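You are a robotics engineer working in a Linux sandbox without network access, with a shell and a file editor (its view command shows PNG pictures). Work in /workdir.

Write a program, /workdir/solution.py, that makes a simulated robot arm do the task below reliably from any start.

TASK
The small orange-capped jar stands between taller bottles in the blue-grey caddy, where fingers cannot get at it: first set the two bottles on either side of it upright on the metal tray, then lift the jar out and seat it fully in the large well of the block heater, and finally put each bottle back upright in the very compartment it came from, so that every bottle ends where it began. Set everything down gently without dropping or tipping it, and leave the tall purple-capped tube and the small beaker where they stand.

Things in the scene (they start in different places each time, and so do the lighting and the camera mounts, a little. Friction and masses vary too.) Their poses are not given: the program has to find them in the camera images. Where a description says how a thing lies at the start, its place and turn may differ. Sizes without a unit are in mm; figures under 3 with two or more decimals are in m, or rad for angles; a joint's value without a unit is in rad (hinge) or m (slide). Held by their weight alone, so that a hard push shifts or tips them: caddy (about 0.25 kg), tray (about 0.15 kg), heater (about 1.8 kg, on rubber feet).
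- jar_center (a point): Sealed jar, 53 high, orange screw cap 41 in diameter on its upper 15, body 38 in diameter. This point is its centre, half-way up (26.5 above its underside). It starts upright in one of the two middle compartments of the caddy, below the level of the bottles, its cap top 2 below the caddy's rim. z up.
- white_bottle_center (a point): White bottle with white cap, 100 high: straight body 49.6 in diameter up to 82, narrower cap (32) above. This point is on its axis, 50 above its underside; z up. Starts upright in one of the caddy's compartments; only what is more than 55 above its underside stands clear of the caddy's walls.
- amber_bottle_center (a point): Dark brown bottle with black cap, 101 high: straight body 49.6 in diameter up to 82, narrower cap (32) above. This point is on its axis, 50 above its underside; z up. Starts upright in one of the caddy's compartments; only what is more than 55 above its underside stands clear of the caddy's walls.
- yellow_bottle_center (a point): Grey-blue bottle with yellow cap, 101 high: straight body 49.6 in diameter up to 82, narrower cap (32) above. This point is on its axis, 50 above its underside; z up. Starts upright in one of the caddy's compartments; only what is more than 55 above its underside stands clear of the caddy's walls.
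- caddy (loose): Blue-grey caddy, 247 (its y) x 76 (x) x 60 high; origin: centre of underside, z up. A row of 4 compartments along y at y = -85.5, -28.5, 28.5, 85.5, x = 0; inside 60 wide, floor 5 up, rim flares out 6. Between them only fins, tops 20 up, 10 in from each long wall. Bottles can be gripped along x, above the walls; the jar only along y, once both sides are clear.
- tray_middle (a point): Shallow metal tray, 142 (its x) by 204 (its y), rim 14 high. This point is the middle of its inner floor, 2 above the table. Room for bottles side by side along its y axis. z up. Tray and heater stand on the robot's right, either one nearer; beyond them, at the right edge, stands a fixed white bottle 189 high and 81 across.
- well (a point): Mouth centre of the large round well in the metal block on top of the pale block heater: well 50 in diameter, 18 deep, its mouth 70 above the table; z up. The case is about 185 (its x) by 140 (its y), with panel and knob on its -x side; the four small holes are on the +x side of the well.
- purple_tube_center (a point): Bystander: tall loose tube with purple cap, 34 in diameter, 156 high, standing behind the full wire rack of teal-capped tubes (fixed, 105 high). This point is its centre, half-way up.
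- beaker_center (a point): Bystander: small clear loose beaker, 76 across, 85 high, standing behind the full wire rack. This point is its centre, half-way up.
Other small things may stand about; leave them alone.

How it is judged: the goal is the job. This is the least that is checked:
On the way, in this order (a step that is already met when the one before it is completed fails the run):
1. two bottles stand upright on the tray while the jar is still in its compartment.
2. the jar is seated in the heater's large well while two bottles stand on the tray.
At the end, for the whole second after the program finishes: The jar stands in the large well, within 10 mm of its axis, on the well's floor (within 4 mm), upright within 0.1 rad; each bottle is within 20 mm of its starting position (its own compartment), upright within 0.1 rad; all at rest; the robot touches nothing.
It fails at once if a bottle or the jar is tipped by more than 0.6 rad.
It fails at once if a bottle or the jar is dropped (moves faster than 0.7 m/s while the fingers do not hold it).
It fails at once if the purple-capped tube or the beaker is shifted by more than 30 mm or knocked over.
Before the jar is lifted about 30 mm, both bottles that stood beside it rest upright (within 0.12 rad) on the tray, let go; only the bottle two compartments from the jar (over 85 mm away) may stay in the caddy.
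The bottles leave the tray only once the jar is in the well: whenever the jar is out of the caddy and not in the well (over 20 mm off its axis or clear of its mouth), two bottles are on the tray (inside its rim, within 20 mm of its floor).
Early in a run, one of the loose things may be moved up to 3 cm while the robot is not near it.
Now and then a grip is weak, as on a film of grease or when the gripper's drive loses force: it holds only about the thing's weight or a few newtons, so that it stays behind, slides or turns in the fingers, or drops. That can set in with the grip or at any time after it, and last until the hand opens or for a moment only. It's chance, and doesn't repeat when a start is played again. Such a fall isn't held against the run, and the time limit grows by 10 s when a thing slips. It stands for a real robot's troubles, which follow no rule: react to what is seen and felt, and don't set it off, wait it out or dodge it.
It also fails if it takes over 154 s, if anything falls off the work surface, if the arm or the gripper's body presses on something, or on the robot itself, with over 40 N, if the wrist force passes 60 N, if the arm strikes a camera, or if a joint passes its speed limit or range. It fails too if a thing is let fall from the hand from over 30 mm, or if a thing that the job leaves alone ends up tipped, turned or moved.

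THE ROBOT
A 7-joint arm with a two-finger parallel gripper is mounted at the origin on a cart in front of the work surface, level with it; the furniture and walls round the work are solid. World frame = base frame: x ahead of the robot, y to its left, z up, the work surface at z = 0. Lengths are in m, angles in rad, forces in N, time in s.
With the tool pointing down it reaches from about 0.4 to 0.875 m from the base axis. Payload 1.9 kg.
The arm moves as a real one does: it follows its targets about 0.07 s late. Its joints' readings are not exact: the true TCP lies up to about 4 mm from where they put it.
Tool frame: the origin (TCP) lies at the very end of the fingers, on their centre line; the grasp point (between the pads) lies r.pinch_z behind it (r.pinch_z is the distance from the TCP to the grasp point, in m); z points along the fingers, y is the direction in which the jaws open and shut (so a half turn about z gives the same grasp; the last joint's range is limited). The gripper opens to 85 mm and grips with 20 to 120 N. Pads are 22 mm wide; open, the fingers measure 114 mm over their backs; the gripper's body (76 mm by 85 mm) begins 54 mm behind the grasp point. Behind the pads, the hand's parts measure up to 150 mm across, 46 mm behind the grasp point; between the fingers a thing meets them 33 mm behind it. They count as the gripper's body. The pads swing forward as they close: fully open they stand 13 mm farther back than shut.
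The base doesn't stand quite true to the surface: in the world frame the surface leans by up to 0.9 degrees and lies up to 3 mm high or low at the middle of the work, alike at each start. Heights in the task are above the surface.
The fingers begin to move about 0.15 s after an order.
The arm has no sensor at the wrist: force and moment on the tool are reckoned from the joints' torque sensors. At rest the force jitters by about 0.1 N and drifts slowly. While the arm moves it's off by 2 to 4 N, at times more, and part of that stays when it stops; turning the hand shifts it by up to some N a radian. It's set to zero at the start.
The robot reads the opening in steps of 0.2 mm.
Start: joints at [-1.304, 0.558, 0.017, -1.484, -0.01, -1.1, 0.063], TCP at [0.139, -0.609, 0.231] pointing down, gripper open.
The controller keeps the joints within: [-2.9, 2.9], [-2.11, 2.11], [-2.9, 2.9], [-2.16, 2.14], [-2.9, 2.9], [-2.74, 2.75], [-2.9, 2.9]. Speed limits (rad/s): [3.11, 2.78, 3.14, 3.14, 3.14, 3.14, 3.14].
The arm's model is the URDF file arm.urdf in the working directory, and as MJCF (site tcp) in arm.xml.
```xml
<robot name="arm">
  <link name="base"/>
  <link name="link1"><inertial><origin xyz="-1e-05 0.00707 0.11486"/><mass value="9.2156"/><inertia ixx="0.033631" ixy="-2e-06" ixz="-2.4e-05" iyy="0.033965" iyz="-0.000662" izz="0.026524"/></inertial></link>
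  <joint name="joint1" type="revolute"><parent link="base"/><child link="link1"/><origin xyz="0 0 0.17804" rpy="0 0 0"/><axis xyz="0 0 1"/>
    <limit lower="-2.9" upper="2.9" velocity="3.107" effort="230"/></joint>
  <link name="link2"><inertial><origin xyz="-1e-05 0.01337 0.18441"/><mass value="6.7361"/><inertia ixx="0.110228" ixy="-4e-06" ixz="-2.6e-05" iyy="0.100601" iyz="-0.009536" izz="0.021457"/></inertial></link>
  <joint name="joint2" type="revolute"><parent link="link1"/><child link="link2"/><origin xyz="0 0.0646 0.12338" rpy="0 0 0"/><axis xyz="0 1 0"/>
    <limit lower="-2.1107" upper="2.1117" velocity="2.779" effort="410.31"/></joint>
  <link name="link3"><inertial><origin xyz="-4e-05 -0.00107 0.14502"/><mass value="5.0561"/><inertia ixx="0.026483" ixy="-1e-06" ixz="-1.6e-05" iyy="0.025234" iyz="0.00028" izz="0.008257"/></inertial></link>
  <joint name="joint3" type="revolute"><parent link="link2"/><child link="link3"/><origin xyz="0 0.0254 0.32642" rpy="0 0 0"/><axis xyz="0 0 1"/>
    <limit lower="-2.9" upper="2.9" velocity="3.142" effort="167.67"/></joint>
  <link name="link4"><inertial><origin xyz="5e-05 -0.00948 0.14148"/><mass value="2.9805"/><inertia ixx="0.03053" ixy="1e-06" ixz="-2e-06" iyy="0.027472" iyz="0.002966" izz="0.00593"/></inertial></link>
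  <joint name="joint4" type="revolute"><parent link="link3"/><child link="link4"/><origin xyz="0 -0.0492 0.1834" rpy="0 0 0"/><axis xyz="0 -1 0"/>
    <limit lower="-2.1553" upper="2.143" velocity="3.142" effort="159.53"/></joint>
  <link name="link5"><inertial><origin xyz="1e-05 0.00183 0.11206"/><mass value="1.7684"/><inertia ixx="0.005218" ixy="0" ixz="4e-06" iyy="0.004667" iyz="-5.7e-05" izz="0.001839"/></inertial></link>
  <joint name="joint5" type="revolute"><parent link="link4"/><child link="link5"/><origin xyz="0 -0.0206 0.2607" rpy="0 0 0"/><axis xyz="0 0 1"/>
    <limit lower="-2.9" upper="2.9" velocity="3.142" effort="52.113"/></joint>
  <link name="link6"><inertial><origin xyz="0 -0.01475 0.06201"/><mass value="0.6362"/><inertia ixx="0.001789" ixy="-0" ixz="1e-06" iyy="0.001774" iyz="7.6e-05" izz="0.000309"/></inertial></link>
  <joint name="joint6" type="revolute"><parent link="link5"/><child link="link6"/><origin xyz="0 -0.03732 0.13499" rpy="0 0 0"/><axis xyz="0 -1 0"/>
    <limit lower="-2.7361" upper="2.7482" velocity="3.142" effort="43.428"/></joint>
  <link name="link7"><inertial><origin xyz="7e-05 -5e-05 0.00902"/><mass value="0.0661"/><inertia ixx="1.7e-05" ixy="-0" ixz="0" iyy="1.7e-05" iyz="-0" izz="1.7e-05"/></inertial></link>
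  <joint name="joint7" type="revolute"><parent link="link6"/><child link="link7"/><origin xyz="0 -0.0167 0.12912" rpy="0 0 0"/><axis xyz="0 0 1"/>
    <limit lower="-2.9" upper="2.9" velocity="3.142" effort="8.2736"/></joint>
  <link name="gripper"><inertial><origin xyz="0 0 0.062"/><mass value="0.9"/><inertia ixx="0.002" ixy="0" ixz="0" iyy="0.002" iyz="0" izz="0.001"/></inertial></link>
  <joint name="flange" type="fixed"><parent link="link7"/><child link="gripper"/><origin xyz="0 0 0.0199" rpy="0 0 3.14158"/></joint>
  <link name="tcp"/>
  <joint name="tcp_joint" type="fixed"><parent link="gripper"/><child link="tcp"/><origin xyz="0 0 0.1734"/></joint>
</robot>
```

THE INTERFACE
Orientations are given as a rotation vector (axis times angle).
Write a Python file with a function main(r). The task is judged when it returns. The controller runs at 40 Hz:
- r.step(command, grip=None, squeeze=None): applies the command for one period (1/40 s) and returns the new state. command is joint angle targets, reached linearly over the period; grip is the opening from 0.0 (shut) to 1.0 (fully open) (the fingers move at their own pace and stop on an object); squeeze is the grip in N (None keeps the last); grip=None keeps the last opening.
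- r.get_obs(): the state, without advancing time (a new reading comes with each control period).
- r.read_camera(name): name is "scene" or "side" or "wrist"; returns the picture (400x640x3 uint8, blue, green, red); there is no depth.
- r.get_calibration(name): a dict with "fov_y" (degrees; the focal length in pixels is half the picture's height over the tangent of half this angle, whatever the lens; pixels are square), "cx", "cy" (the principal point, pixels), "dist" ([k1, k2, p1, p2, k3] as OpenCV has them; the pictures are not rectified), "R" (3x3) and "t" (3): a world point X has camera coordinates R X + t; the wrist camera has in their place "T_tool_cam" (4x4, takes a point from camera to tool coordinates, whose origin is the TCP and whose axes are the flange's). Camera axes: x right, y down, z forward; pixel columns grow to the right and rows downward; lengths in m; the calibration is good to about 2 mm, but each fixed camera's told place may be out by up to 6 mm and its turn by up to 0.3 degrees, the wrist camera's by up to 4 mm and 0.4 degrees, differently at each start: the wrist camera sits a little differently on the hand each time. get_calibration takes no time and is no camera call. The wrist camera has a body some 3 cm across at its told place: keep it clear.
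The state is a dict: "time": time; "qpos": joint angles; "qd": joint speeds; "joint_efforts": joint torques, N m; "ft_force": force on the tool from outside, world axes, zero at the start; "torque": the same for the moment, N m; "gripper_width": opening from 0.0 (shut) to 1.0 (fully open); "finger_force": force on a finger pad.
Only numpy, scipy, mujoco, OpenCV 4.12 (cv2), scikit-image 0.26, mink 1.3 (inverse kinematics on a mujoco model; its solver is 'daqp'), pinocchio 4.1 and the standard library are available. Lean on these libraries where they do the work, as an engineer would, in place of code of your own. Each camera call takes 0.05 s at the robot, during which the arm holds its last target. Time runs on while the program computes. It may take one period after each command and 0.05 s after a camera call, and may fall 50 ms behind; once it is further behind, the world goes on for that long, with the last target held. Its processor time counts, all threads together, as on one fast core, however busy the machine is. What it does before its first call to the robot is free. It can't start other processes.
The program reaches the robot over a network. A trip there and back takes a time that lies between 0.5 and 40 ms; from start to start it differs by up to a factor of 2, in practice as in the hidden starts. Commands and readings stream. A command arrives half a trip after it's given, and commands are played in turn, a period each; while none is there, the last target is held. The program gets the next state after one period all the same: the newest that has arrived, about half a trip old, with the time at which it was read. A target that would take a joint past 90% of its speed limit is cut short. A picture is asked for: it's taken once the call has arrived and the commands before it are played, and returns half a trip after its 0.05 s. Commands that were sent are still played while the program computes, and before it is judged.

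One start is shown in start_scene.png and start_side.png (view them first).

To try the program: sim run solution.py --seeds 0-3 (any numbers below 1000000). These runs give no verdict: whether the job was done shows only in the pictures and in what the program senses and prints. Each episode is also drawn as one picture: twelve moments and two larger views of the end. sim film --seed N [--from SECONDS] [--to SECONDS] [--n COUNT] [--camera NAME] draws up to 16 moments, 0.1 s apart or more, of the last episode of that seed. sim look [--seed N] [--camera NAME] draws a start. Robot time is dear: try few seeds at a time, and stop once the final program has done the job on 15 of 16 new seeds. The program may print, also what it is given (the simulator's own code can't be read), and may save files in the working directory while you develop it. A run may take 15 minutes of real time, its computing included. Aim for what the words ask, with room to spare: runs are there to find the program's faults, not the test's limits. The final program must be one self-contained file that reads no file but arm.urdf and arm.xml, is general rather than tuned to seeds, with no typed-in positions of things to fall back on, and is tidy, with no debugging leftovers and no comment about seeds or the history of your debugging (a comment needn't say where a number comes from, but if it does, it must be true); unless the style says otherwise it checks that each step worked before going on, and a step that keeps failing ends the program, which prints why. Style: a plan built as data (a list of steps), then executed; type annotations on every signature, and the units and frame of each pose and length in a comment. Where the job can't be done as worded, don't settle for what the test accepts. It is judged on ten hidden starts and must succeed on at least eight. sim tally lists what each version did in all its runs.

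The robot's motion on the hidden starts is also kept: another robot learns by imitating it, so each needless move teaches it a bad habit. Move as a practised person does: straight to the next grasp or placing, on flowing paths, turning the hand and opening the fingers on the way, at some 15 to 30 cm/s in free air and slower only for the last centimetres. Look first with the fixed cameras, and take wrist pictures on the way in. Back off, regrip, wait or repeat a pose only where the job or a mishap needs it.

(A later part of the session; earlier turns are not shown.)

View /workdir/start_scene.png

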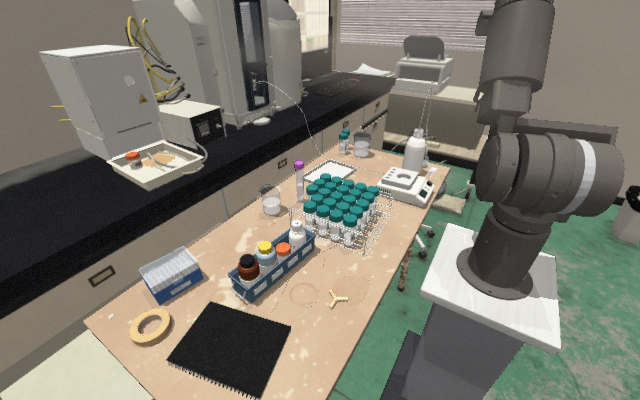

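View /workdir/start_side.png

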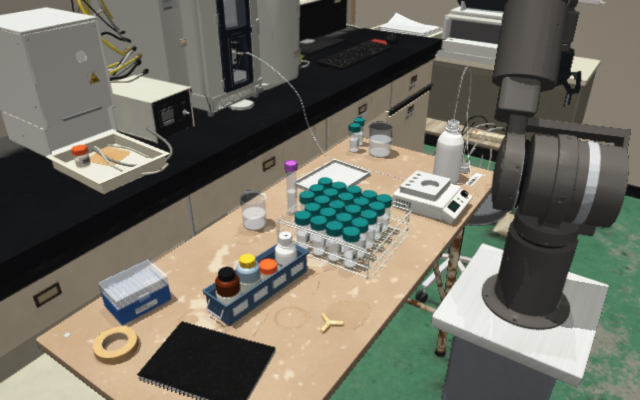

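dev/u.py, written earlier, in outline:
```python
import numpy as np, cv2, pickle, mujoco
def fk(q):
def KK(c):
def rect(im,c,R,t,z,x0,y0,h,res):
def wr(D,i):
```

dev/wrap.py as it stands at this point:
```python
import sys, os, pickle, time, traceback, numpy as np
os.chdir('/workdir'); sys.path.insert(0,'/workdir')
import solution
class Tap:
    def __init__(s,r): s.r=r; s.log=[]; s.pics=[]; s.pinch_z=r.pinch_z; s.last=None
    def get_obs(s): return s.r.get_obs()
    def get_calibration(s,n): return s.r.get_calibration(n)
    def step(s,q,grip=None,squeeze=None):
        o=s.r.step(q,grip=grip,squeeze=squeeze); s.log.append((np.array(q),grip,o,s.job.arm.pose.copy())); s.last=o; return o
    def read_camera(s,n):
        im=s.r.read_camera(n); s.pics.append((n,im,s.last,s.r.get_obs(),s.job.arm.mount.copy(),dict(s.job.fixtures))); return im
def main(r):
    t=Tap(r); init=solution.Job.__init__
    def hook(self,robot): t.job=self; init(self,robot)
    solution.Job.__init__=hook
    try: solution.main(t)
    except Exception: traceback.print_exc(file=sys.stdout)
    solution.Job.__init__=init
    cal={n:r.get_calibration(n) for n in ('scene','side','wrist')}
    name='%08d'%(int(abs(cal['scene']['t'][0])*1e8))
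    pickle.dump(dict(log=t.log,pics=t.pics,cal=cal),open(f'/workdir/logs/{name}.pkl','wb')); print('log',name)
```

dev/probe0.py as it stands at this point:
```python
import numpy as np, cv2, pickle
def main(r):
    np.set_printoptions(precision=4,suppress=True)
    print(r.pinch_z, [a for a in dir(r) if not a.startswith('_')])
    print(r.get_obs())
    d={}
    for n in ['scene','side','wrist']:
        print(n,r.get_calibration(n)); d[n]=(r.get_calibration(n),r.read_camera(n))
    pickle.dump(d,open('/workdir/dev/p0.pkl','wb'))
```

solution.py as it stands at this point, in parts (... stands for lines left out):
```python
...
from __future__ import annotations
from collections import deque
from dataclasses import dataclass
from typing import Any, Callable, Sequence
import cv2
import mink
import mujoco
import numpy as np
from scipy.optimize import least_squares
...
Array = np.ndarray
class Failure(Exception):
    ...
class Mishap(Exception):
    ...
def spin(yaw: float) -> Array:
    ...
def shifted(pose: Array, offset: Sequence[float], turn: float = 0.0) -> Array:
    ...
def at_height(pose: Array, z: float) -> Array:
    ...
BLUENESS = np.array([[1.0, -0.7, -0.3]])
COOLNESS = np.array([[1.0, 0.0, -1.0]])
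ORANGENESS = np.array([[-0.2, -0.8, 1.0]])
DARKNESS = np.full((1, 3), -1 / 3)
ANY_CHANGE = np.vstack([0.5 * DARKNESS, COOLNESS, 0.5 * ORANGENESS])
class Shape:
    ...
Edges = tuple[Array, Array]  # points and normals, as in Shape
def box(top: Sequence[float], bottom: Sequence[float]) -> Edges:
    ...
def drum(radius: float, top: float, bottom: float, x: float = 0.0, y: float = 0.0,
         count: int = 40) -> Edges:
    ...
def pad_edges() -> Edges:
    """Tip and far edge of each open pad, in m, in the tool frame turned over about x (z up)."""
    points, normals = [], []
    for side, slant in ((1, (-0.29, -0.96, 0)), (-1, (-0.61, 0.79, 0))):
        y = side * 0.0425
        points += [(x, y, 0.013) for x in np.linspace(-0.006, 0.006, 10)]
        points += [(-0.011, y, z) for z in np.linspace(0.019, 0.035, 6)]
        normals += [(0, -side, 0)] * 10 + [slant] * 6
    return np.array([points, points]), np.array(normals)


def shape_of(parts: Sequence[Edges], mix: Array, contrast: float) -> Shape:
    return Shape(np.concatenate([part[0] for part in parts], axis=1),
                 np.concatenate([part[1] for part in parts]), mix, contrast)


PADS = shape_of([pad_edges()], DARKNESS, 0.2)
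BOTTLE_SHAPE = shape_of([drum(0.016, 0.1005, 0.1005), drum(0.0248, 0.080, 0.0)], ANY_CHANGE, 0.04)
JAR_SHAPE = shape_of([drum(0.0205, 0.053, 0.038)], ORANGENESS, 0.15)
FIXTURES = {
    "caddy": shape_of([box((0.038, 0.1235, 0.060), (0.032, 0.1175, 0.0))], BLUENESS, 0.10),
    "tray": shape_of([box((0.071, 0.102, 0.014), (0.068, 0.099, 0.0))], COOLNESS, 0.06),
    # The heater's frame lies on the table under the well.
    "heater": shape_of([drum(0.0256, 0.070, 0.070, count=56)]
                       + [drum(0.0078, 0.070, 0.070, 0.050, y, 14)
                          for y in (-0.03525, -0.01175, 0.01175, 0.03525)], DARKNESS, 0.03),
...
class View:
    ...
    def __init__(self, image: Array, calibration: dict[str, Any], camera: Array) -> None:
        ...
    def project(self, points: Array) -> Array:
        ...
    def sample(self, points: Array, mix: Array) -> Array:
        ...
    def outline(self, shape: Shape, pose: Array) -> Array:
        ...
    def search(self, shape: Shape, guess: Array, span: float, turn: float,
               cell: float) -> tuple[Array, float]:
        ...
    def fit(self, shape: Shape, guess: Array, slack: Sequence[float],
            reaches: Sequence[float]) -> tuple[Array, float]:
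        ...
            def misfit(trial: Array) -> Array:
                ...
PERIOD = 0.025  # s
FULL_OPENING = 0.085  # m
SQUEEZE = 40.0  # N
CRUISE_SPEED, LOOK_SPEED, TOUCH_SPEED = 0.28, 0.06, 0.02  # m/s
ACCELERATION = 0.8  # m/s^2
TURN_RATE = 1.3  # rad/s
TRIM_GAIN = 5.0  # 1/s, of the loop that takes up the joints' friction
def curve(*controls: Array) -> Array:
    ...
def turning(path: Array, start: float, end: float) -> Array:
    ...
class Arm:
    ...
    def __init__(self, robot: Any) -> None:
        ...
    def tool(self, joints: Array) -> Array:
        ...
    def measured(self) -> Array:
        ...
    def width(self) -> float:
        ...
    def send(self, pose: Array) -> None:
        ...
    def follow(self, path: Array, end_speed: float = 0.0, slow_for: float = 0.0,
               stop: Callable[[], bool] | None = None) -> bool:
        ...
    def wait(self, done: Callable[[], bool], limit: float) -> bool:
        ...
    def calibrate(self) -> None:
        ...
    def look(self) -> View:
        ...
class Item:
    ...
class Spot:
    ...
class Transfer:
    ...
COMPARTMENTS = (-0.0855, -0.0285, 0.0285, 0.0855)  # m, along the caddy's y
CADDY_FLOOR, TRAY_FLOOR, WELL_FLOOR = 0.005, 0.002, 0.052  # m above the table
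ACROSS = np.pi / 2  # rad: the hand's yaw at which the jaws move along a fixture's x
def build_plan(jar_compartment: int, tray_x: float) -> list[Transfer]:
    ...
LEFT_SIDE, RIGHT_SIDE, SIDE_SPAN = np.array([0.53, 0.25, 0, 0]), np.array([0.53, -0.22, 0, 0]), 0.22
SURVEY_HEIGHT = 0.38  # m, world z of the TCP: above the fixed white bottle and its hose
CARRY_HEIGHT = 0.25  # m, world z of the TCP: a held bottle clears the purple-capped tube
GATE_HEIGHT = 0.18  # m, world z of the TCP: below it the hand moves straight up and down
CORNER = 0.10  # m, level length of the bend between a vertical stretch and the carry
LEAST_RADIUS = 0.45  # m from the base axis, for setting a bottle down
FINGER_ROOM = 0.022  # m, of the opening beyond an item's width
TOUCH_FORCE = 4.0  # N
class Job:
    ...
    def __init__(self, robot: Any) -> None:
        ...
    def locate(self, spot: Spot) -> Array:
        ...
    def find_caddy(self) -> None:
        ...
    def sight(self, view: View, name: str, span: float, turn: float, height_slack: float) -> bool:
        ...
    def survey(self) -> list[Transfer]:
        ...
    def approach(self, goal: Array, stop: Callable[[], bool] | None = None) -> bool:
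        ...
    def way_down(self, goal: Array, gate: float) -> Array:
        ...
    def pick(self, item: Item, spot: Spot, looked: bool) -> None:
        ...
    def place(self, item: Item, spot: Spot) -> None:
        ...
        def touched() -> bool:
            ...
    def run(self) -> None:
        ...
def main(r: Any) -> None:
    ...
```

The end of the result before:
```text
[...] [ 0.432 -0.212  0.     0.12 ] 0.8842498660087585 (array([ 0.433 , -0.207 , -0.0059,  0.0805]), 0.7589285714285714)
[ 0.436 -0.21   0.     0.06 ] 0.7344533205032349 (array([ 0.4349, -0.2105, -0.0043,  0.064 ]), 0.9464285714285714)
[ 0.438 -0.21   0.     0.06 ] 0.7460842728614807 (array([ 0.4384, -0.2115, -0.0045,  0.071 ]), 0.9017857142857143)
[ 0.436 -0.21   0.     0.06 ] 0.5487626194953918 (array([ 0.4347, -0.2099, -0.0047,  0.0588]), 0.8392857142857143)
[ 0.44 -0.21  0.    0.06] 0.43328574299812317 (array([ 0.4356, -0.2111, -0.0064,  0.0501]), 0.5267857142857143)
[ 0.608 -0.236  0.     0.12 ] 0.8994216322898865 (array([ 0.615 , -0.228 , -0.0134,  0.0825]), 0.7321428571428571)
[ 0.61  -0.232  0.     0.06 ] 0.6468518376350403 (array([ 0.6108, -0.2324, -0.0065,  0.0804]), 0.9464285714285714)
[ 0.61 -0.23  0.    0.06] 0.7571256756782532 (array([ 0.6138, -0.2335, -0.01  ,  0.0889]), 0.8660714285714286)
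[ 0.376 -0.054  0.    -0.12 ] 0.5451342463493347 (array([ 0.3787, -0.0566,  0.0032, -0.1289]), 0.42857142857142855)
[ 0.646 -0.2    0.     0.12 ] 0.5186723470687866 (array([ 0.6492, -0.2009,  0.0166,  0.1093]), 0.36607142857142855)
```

```bash
cd /workdir; python - <<'E'
s=open('solution.py').read()
s=s.replace("(x, y, 0.013) for","(x, y, 0.0143) for").replace("np.linspace(0.019, 0.035, 6)","np.linspace(0.020, 0.036, 6)")
s=s.replace("drum(0.0256, 0.070","drum(0.0253, 0.070").replace("drum(0.0078, 0.070, 0.070, 0.050","drum(0.0077, 0.070, 0.070, 0.0493").replace("(-0.03525, -0.01175, 0.01175, 0.03525)","(-0.0345, -0.0115, 0.0115, 0.0345)")
open('solution.py','w').write(s)
E
sim run dev/wrap.py --seeds 0
```

```text
seed 0: stopped at 34.22 s: the force at the wrist passed 60 N (34.22 s, 0.07 s of it while the program computed)
  peaks (forces smoothed over 0.04 s; joint_speed as a share of its limit): {'wrist_N': 62.9, 'joint_speed': 0.55}
  printed:
    [(array([ 0.515,  0.265,  0.   , -0.3  ]), 0.6643717885017395), (array([ 0.51,  0.28,  0.  , -0.3 ]), 0.7111482620239258)]
    pads [-1.13686697e-03 -2.15314496e-03  9.57452852e-05  0.00000000e+00] 1.0
      t=2.8 tray [ 0.6726 -0.217   0.0007 -0.0497] 0.93 0.96
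      t=2.8 heater [ 0.4394 -0.2084  0.0043  0.0606] 0.75 0.96
      t=5.1 caddy [ 0.5209  0.2598 -0.0011 -0.2917] 0.92 0.96
    {1: 0.9557394981384277, 2: 0.5900892615318298}
    bottle left of the jar
      at [-0.0055  0.0034 -0.0018  0.0016]
      gripped [-0.0005  0.0027  0.0006  0.0032] 0.04796428571428571 41.28342926502228
      t=9.6 tray [ 0.6835 -0.2062  0.     -0.0463] 0.78 0.85
      touch True [-0.003   0.0001 -0.0043 -0.0023]
    bottle right of the jar
      t=13.9 caddy [ 0.5196  0.2595 -0.0016 -0.2916] 0.84 0.73
      item (array([0.49502688, 0.17962326, 0.00340694, 1.27920553]), 0.681562066078186) [0.49502688 0.17762326 0.00340694 1.27920553]
      at [0.0004 0.0029 0.0001 0.0102]
      gripped [ 0.0005 -0.0005  0.0003 -0.0011] 0.04812154566744731 40.88616907596588
      t=17.7 tray [ 0.6843 -0.2049  0.0007 -0.044 ] 0.73 0.7
      touch True [-0.0031 -0.0003 -0.0047 -0.0061]
    jar
      t=22.1 caddy [ 0.5136  0.2622 -0.0024 -0.2509] 0.93 0.73
      item (array([ 0.50648775,  0.23354713,  0.00255069, -0.25089378]), 0.9679034948348999) [ 0.50648775  0.23454713  0.00255069 -0.25089378]
      at [ 0.0012 -0.0013 -0.0003 -0.0005]
      gripped [ 0.0006 -0.001  -0.0002  0.0003] 0.039629508196721314 40.16067981719971
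      t=26.6 heater [ 0.4347 -0.2083 -0.0042  0.0684] 0.48 0.76
      touch True [-0.0044 -0.0004  0.0149 -0.0036]
    bottle right of the jar
      t=29.4 tray [ 0.6833 -0.2062 -0.0007 -0.0492] 0.86 0.95
      item (array([ 6.87280442e-01, -1.65290591e-01,  1.30432603e-03,  1.52161806e+00]), 0.26839256286621094) [ 6.85280442e-01 -1.66290591e-01  1.30432603e-03  1.52161806e+00]
      at [-0.003  -0.0015 -0.0014 -0.0015]
      gripped [-0.0006 -0.0019  0.0001 -0.0015] 0.04796428571428571 41.247854232788086
      t=33.3 caddy [ 0.5227  0.2942 -0.0018 -0.2555] 0.8 0.54
      touch True [-0.0015 -0.0009  0.0167 -0.0013]
seed 0 drawn, picture: /workdir/pics/film_4_0.png
1 run
```

```bash
cd /workdir; ls logs
```

View /workdir/pics/film_4_0.png

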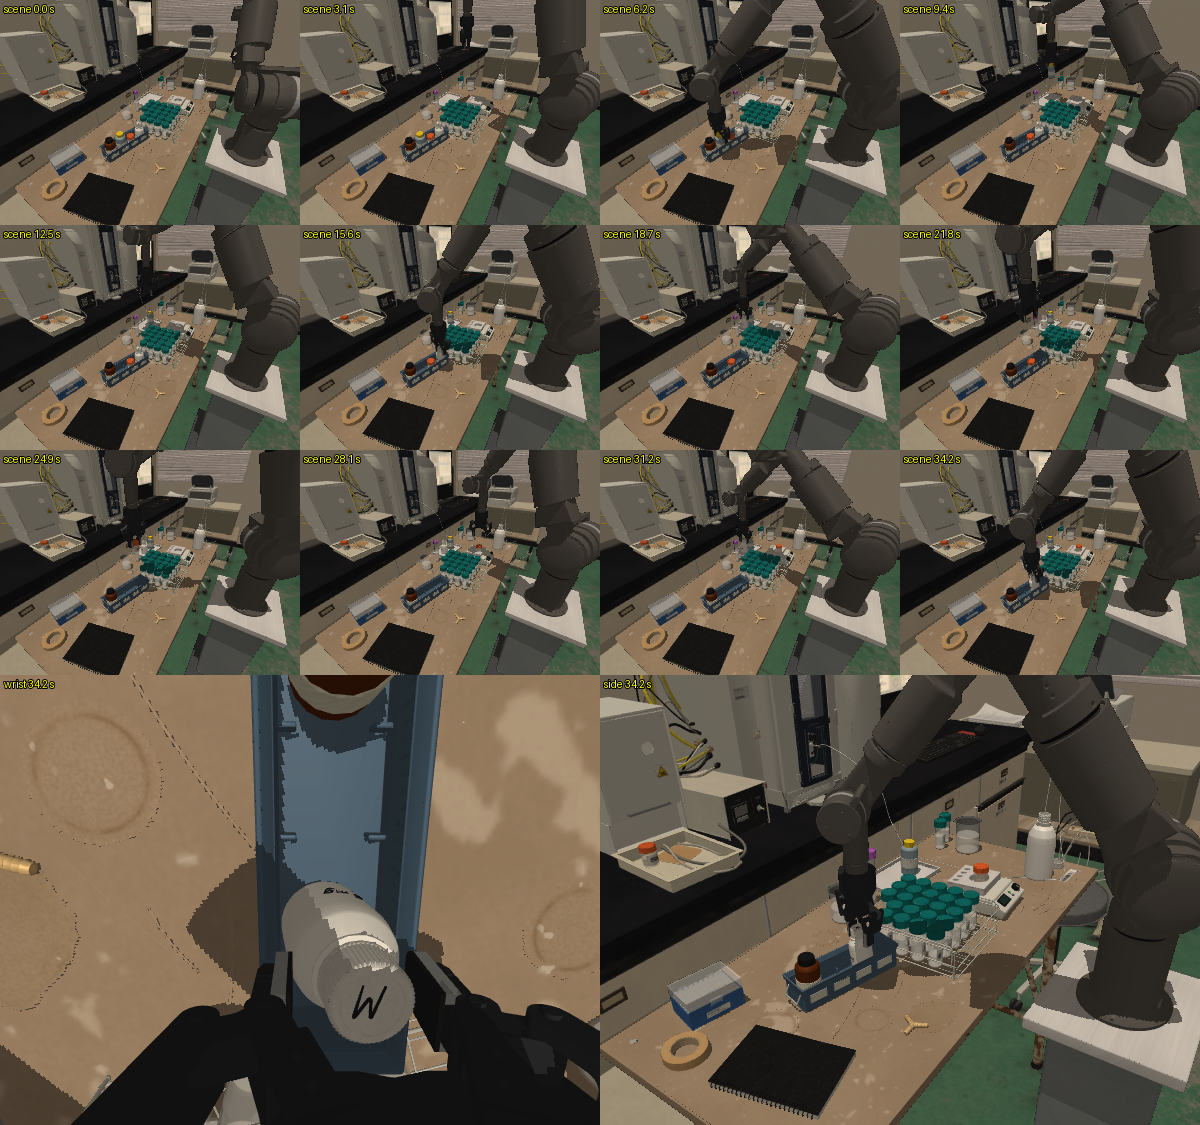

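```bash
cd /workdir; cat > dev/wrap.py <<'E'
import sys, os, pickle, time, traceback, numpy as np
os.chdir('/workdir'); sys.path.insert(0,'/workdir')
import solution
class Tap:
    def __init__(s,r):
        s.r=r; s.pinch_z=r.pinch_z; s.last=None
        cal={n:r.get_calibration(n) for n in ('scene','side','wrist')}
        name='%03d'%len(os.listdir('/workdir/logs'))+'_%05d'%(int(abs(cal['scene']['t'][0])*1e7)%100000); print('log',name)
        s.f=open(f'/workdir/logs/{name}.pkl','wb',buffering=0); s.put('cal',cal)
    def put(s,*a): s.f.write(pickle.dumps(a))
    def get_obs(s): return s.r.get_obs()
    def get_calibration(s,n): return s.r.get_calibration(n)
    def step(s,q,grip=None,squeeze=None):
        o=s.r.step(q,grip=grip,squeeze=squeeze); s.put('log',(np.array(q),grip,o,s.job.arm.pose.copy(),s.job.arm.solver.q)); s.last=o; return o
    def read_camera(s,n):
        im=s.r.read_camera(n); s.put('pics',(n,im,s.last,s.r.get_obs(),s.job.arm.mount.copy(),dict(s.job.fixtures))); return im
def main(r,tap=Tap,body=None):
    t=tap(r); init=solution.Job.__init__
    def hook(self,robot): t.job=self; init(self,robot)
    solution.Job.__init__=hook
    try: (body or solution.main)(t)
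    except Exception: traceback.print_exc(file=sys.stdout)
    finally: solution.Job.__init__=init
E
cat >> dev/u.py <<'E'
import glob
def load(k=-1):
    f=open(sorted(glob.glob('/workdir/logs/*'))[k] if isinstance(k,int) else glob.glob(f'/workdir/logs/{k}*')[0],'rb');D={'log':[],'pics':[]}
    while 1:
        try: a,b=pickle.load(f)
        except Exception: return D
        if a=='cal': D['cal']=b
        else: D[a].append(b)
E
cat > dev/track.py <<'E'
import sys; sys.path.insert(0,'/workdir/dev')
import wrap, solution as S, numpy as np
def body(r):
    j=S.Job(r);a=j.arm
    # free air beside the table, around the start pose
    p=a.pose.copy(); p[2]=.12
    for gain in (0,5):
        S.TRIM_GAIN=gain
        g=p.copy();g[:2]=[0.0,-.5];j.approach(g);a.look();a.follow(j.way_down(g,.18),slow_for=.014);a.wait(lambda:False,.6)
        g=p.copy();g[:2]=[0.1,-.66];j.approach(g);a.look();a.follow(j.way_down(g,.18),slow_for=.014);a.wait(lambda:False,.6)
def main(r): wrap.main(r,body=body)
E
sed -i 's/p\[2\]=.12/p[2]=.13/' dev/track.py
sim run dev/track.py --seeds 1
cat > dev/p.py <<'E'
from u import *
import sys
D=load(sys.argv[1] if len(sys.argv)>1 and sys.argv[1]!='-' else -1);L=D['log']
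if len(sys.argv)>2: L=[l for l in L if float(sys.argv[2])<l[2]['time']<float(sys.argv[3])]
t=np.array([l[2]['time'] for l in L]);q=np.array([l[0] for l in L]);qw=np.array([l[4] for l in L]);qm=np.array([l[2]['qpos'] for l in L]);qd=np.array([l[2]['qd'] for l in L])
P=np.array([l[3][:3] for l in L]);Pm=np.array([fk(a)[:3,3] for a in qm])
V=np.linalg.norm(np.gradient(Pm,t,axis=0),axis=1)
S=[('P',t,Pm),('speed',t,V),('err lag3.5 mm',t[4:],np.clip(((P[:-4]+P[1:-3])/2-Pm[4:])*1e3,-6,6)),('q err',t[4:],np.clip((qw[:-4]+qw[1:-3])/2-qm[4:],-.015,.015)),('trim',t,q-qw),('qd',t,qd[:,:6]),('F',t,[l[2]['ft_force'] for l in L]),('width,ff',t,[(l[2]['gripper_width']*85,l[2]['finger_force'],l[1]*85) for l in L])]
plot(S)
E
python dev/p.py
```

View /workdir/m.png

```text
seed 1: ran (14.85 s)
  peaks (forces smoothed over 0.04 s; joint_speed as a share of its limit): {'wrist_N': 1.9, 'joint_speed': 0.26}
  printed:
    log 000_76689
seed 1 drawn, picture: /workdir/pics/film_5_1.png
1 run
```

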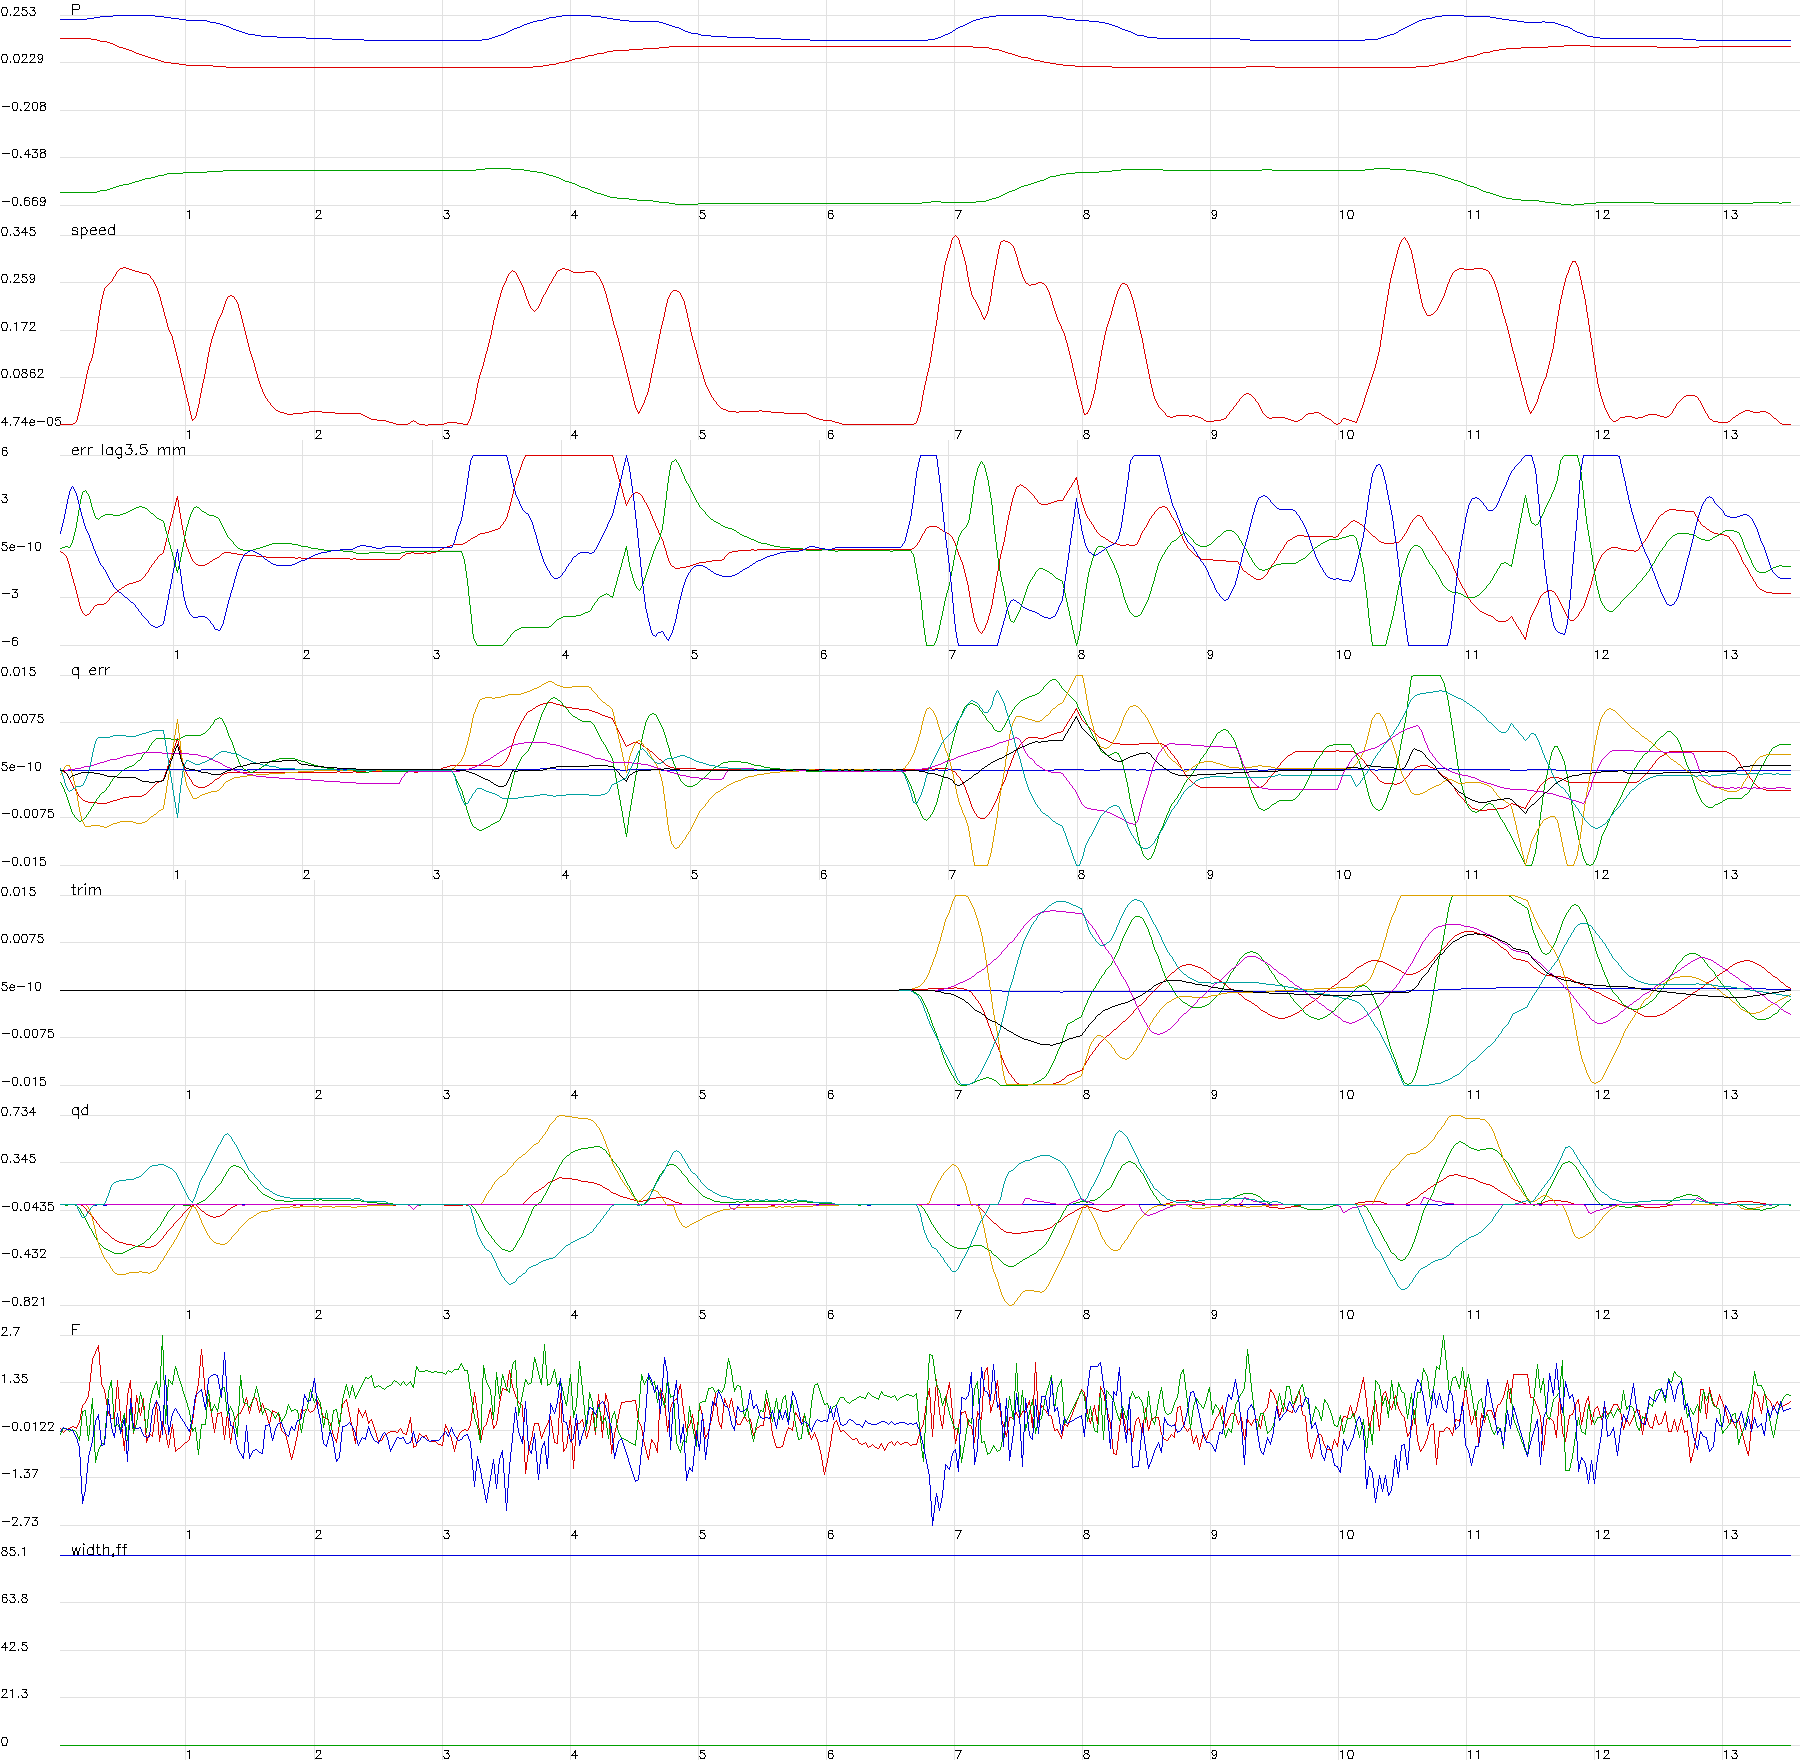

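```bash
cd /workdir; cat > dev/ident.py <<'E'
from u import *
from scipy.optimize import least_squares
def prep(L,oi):
    t=np.array([l[oi]['time'] for l in L]);q=np.array([l[0] for l in L]);qm=np.array([l[oi]['qpos'] for l in L])
    T=[t[0]-.025];Q=[q[0]]
    for i in range(len(t)):
        if t[i]-T[-1]>.04: T.append(t[i]-.025);Q.append(Q[-1])
        T.append(t[i]);Q.append(q[i])
    return t,qm,np.array(T),np.array(Q)
sets=[prep(pickle.load(open(f'dev/sv_{k}.pkl','rb'))['log'],1) for k in (0,1)]+[prep(load('000')['log'],2)]
dt=.00625
def sim(x,S,mode):
    t,qm,T,Q=S;f=x[:7]*1e-3;dl,tau,ti,v0,w,vis=x[7:]
    tt=np.arange(t[0],t[-1],dt);C=np.column_stack([np.interp(tt-dl,T,c) for c in Q.T])
    qf=C[0].copy();q=qm[0].copy();I=np.zeros(7);out=[]
    for c in C:
        v=(c-qf)/tau;qf=qf+v*dt
        m=abs(v).max() if mode==0 else np.linalg.norm(v) if mode==1 else abs(v)
        g=w+(1-w)/(1+(m/v0)**4)
        b=qf+I-vis*f*v;q=np.clip(q,b-f,b+f);I=I+dt*g*(qf-q)/ti;out.append(q)
    out=np.array(out);return np.column_stack([np.interp(t,tt,c) for c in out.T])-qm
for S in sets:
  for mode in (0,2):
    x0=np.array([3.5,3.5,3,6,2,3,.5,.04,.04,.2,.2,.03,0.1])
    r=least_squares(lambda x:sim(x,S,mode).ravel()*1e3,x0,x_scale=abs(x0),max_nfev=15,diff_step=1e-3);print(mode,r.x,r.fun.reshape(-1,7).std(0))
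    if mode==0: keep=r
plot([('res',S[0],keep.fun.reshape(-1,7))])
E
python dev/ident.py
```

```text
0 [4.1045 2.6844 3.     6.5929 4.1862 3.1701 1.7193 0.0983 0.0033 0.196  0.2543 0.01   1.1113] [1.5757 2.4132 0.0295 0.8726 0.9011 0.5561 0.7844]
2 [ 3.9907  2.3489  3.      6.4465 -1.3898  2.8815  0.778   0.0998  0.0032  1.8815  0.8358  0.0458  0.1055] [2.0883 2.5564 0.0295 3.3569 1.6332 1.1262 1.019 ]
0 [4.2975 2.9602 3.     6.7171 6.4943 3.2353 1.7698 0.0898 0.0034 0.1824 0.2442 0.0184 1.1325] [1.5101 2.4623 0.0278 0.8677 0.5975 0.5311 0.7528]
2 [ 5.1625  3.163   3.      7.4586 -2.5468  2.7751  0.9515  0.0915  0.0032  0.9818  1.0892  0.0453  0.1941] [2.0949 2.5706 0.0278 2.9921 1.7204 0.9307 0.7895]
0 [ 4.9674  3.6528  3.      6.5887  6.3195  2.2844  1.4744  0.0946  0.0041  0.2204  0.3128 -0.0413  0.1987] [0.6075 2.7854 0.0318 0.7013 0.3955 0.8814 0.4772]
2 [4.0409 2.3241 0.7435 4.8314 4.0171 0.8419 0.559  0.098  0.0034 0.4297 0.0873 0.1028 0.2805] [1.1312 2.8676 0.128  1.0497 2.7826 1.376  0.9049]
/workdir/dev/ident.py:19: RuntimeWarning: overflow encountered in scalar power
  g=w+(1-w)/(1+(m/v0)**4)
/workdir/dev/ident.py:19: RuntimeWarning: overflow encountered in scalar divide
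  g=w+(1-w)/(1+(m/v0)**4)
/workdir/dev/ident.py:17: RuntimeWarning: overflow encountered in divide
  v=(c-qf)/tau;qf=qf+v*dt
/workdir/dev/ident.py:20: RuntimeWarning: invalid value encountered in subtract
  b=qf+I-vis*f*v;q=np.clip(q,b-f,b+f);I=I+dt*g*(qf-q)/ti;out.append(q)
/workdir/dev/ident.py:25: RuntimeWarning: overflow encountered in multiply
  r=least_squares(lambda x:sim(x,S,mode).ravel()*1e3,x0,x_scale=abs(x0),max_nfev=15,diff_step=1e-3);print(mode,r.x,r.fun.reshape(-1,7).std(0))
/workdir/dev/ident.py:17: RuntimeWarning: invalid value encountered in add
  v=(c-qf)/tau;qf=qf+v*dt
/workdir/dev/ident.py:19: RuntimeWarning: overflow encountered in power
  g=w+(1-w)/(1+(m/v0)**4)
/workdir/dev/ident.py:19: RuntimeWarning: overflow encountered in divide
  g=w+(1-w)/(1+(m/v0)**4)
scipy/optimize/_lsq/trf.py:527: RuntimeWarning: overflow encountered in dot
  cost_new = 0.5 * np.dot(f_new, f_new)
```

```bash
cd /workdir; python - <<'E'
s=open('dev/ident.py').read()
s=s[:s.index('def sim')]+'''
def sim(x,S):
    t,qm,T,Q=S;f=x[:7]*1e-3;dl,ti,v0,zeta=x[7:11];wn=x[11:18];dj=x[18:25]
    tt=np.arange(t[0],t[-1],dt);C=np.column_stack([np.interp(tt-dl-d,T,c) for c,d in zip(Q.T,dj)]);V=np.gradient(C,dt,axis=0)
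    q=qm[0].copy();qd=np.zeros(7);I=np.zeros(7);out=[];G=1/(1+(abs(V).max(1)/v0)**6)
    for c,v,g in zip(C,V,G):
        u=(qd+dt*(wn**2*(c+I-q)+2*zeta*wn*v));u=np.sign(u)*np.maximum(abs(u)-dt*wn**2*f,0);qd=u/(1+dt*2*zeta*wn)
        q=q+dt*qd;I=I+dt*g*(c-q)/ti;out.append(q)
    out=np.array(out);return np.column_stack([np.interp(t,tt,c) for c in out.T])-qm
R=[]
for S in sets:
    x0=np.r_[4,3,3,6,4,3,1.5,.09,.2,.26,.8,20,15,30,30,40,40,40,np.zeros(7)]
    r=least_squares(lambda x:np.r_[sim(x,S).ravel()*1e3,(x-x0)/(abs(x0)+.005)*2],x0,x_scale=abs(x0)+.005,max_nfev=12);res=sim(r.x,S)*1e3;print(r.x[:7],r.x[7:11],r.x[11:18],r.x[18:],res.std(0),sep='\\n');R.append(('res',S[0],res))
plot(R)
'''
open('dev/ident.py','w').write(s)
E
python dev/ident.py
```

```text
[4.5306 4.0398 3.     6.3971 6.5131 3.5165 1.5131]
[0.1032 0.2008 0.2832 0.9426]
[ 21.5997  16.1278  30.      37.3398  74.5309 101.2201 153.503 ]
[ 0.0004 -0.0004 -0.      0.0023  0.0009 -0.0024 -0.0008]
[0.8294 0.9911 0.0295 0.8638 0.4574 0.4802 0.8718]
[4.4521 3.9247 3.     6.4254 6.5363 3.3385 1.5275]
[0.0956 0.1901 0.269  0.8329]
[ 21.7524  16.1145  30.      36.1729  81.2527 103.9515 147.777 ]
[-0.0001 -0.0003  0.      0.0016  0.0026 -0.0023 -0.0015]
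[0.8703 0.9626 0.0278 0.8274 0.5753 0.4931 0.8632]
[5.0541 3.9034 3.     6.3353 6.142  3.5151 1.9628]
[0.0959 0.2128 0.2931 0.7957]
[ 30.1137  18.4161  30.      59.1737  79.3431 132.1113  96.0147]
[ 0.0016  0.0019  0.      0.003  -0.0022 -0.0023 -0.0019]
[0.4782 0.6771 0.0318 0.4891 0.4166 0.615  0.3351]
```

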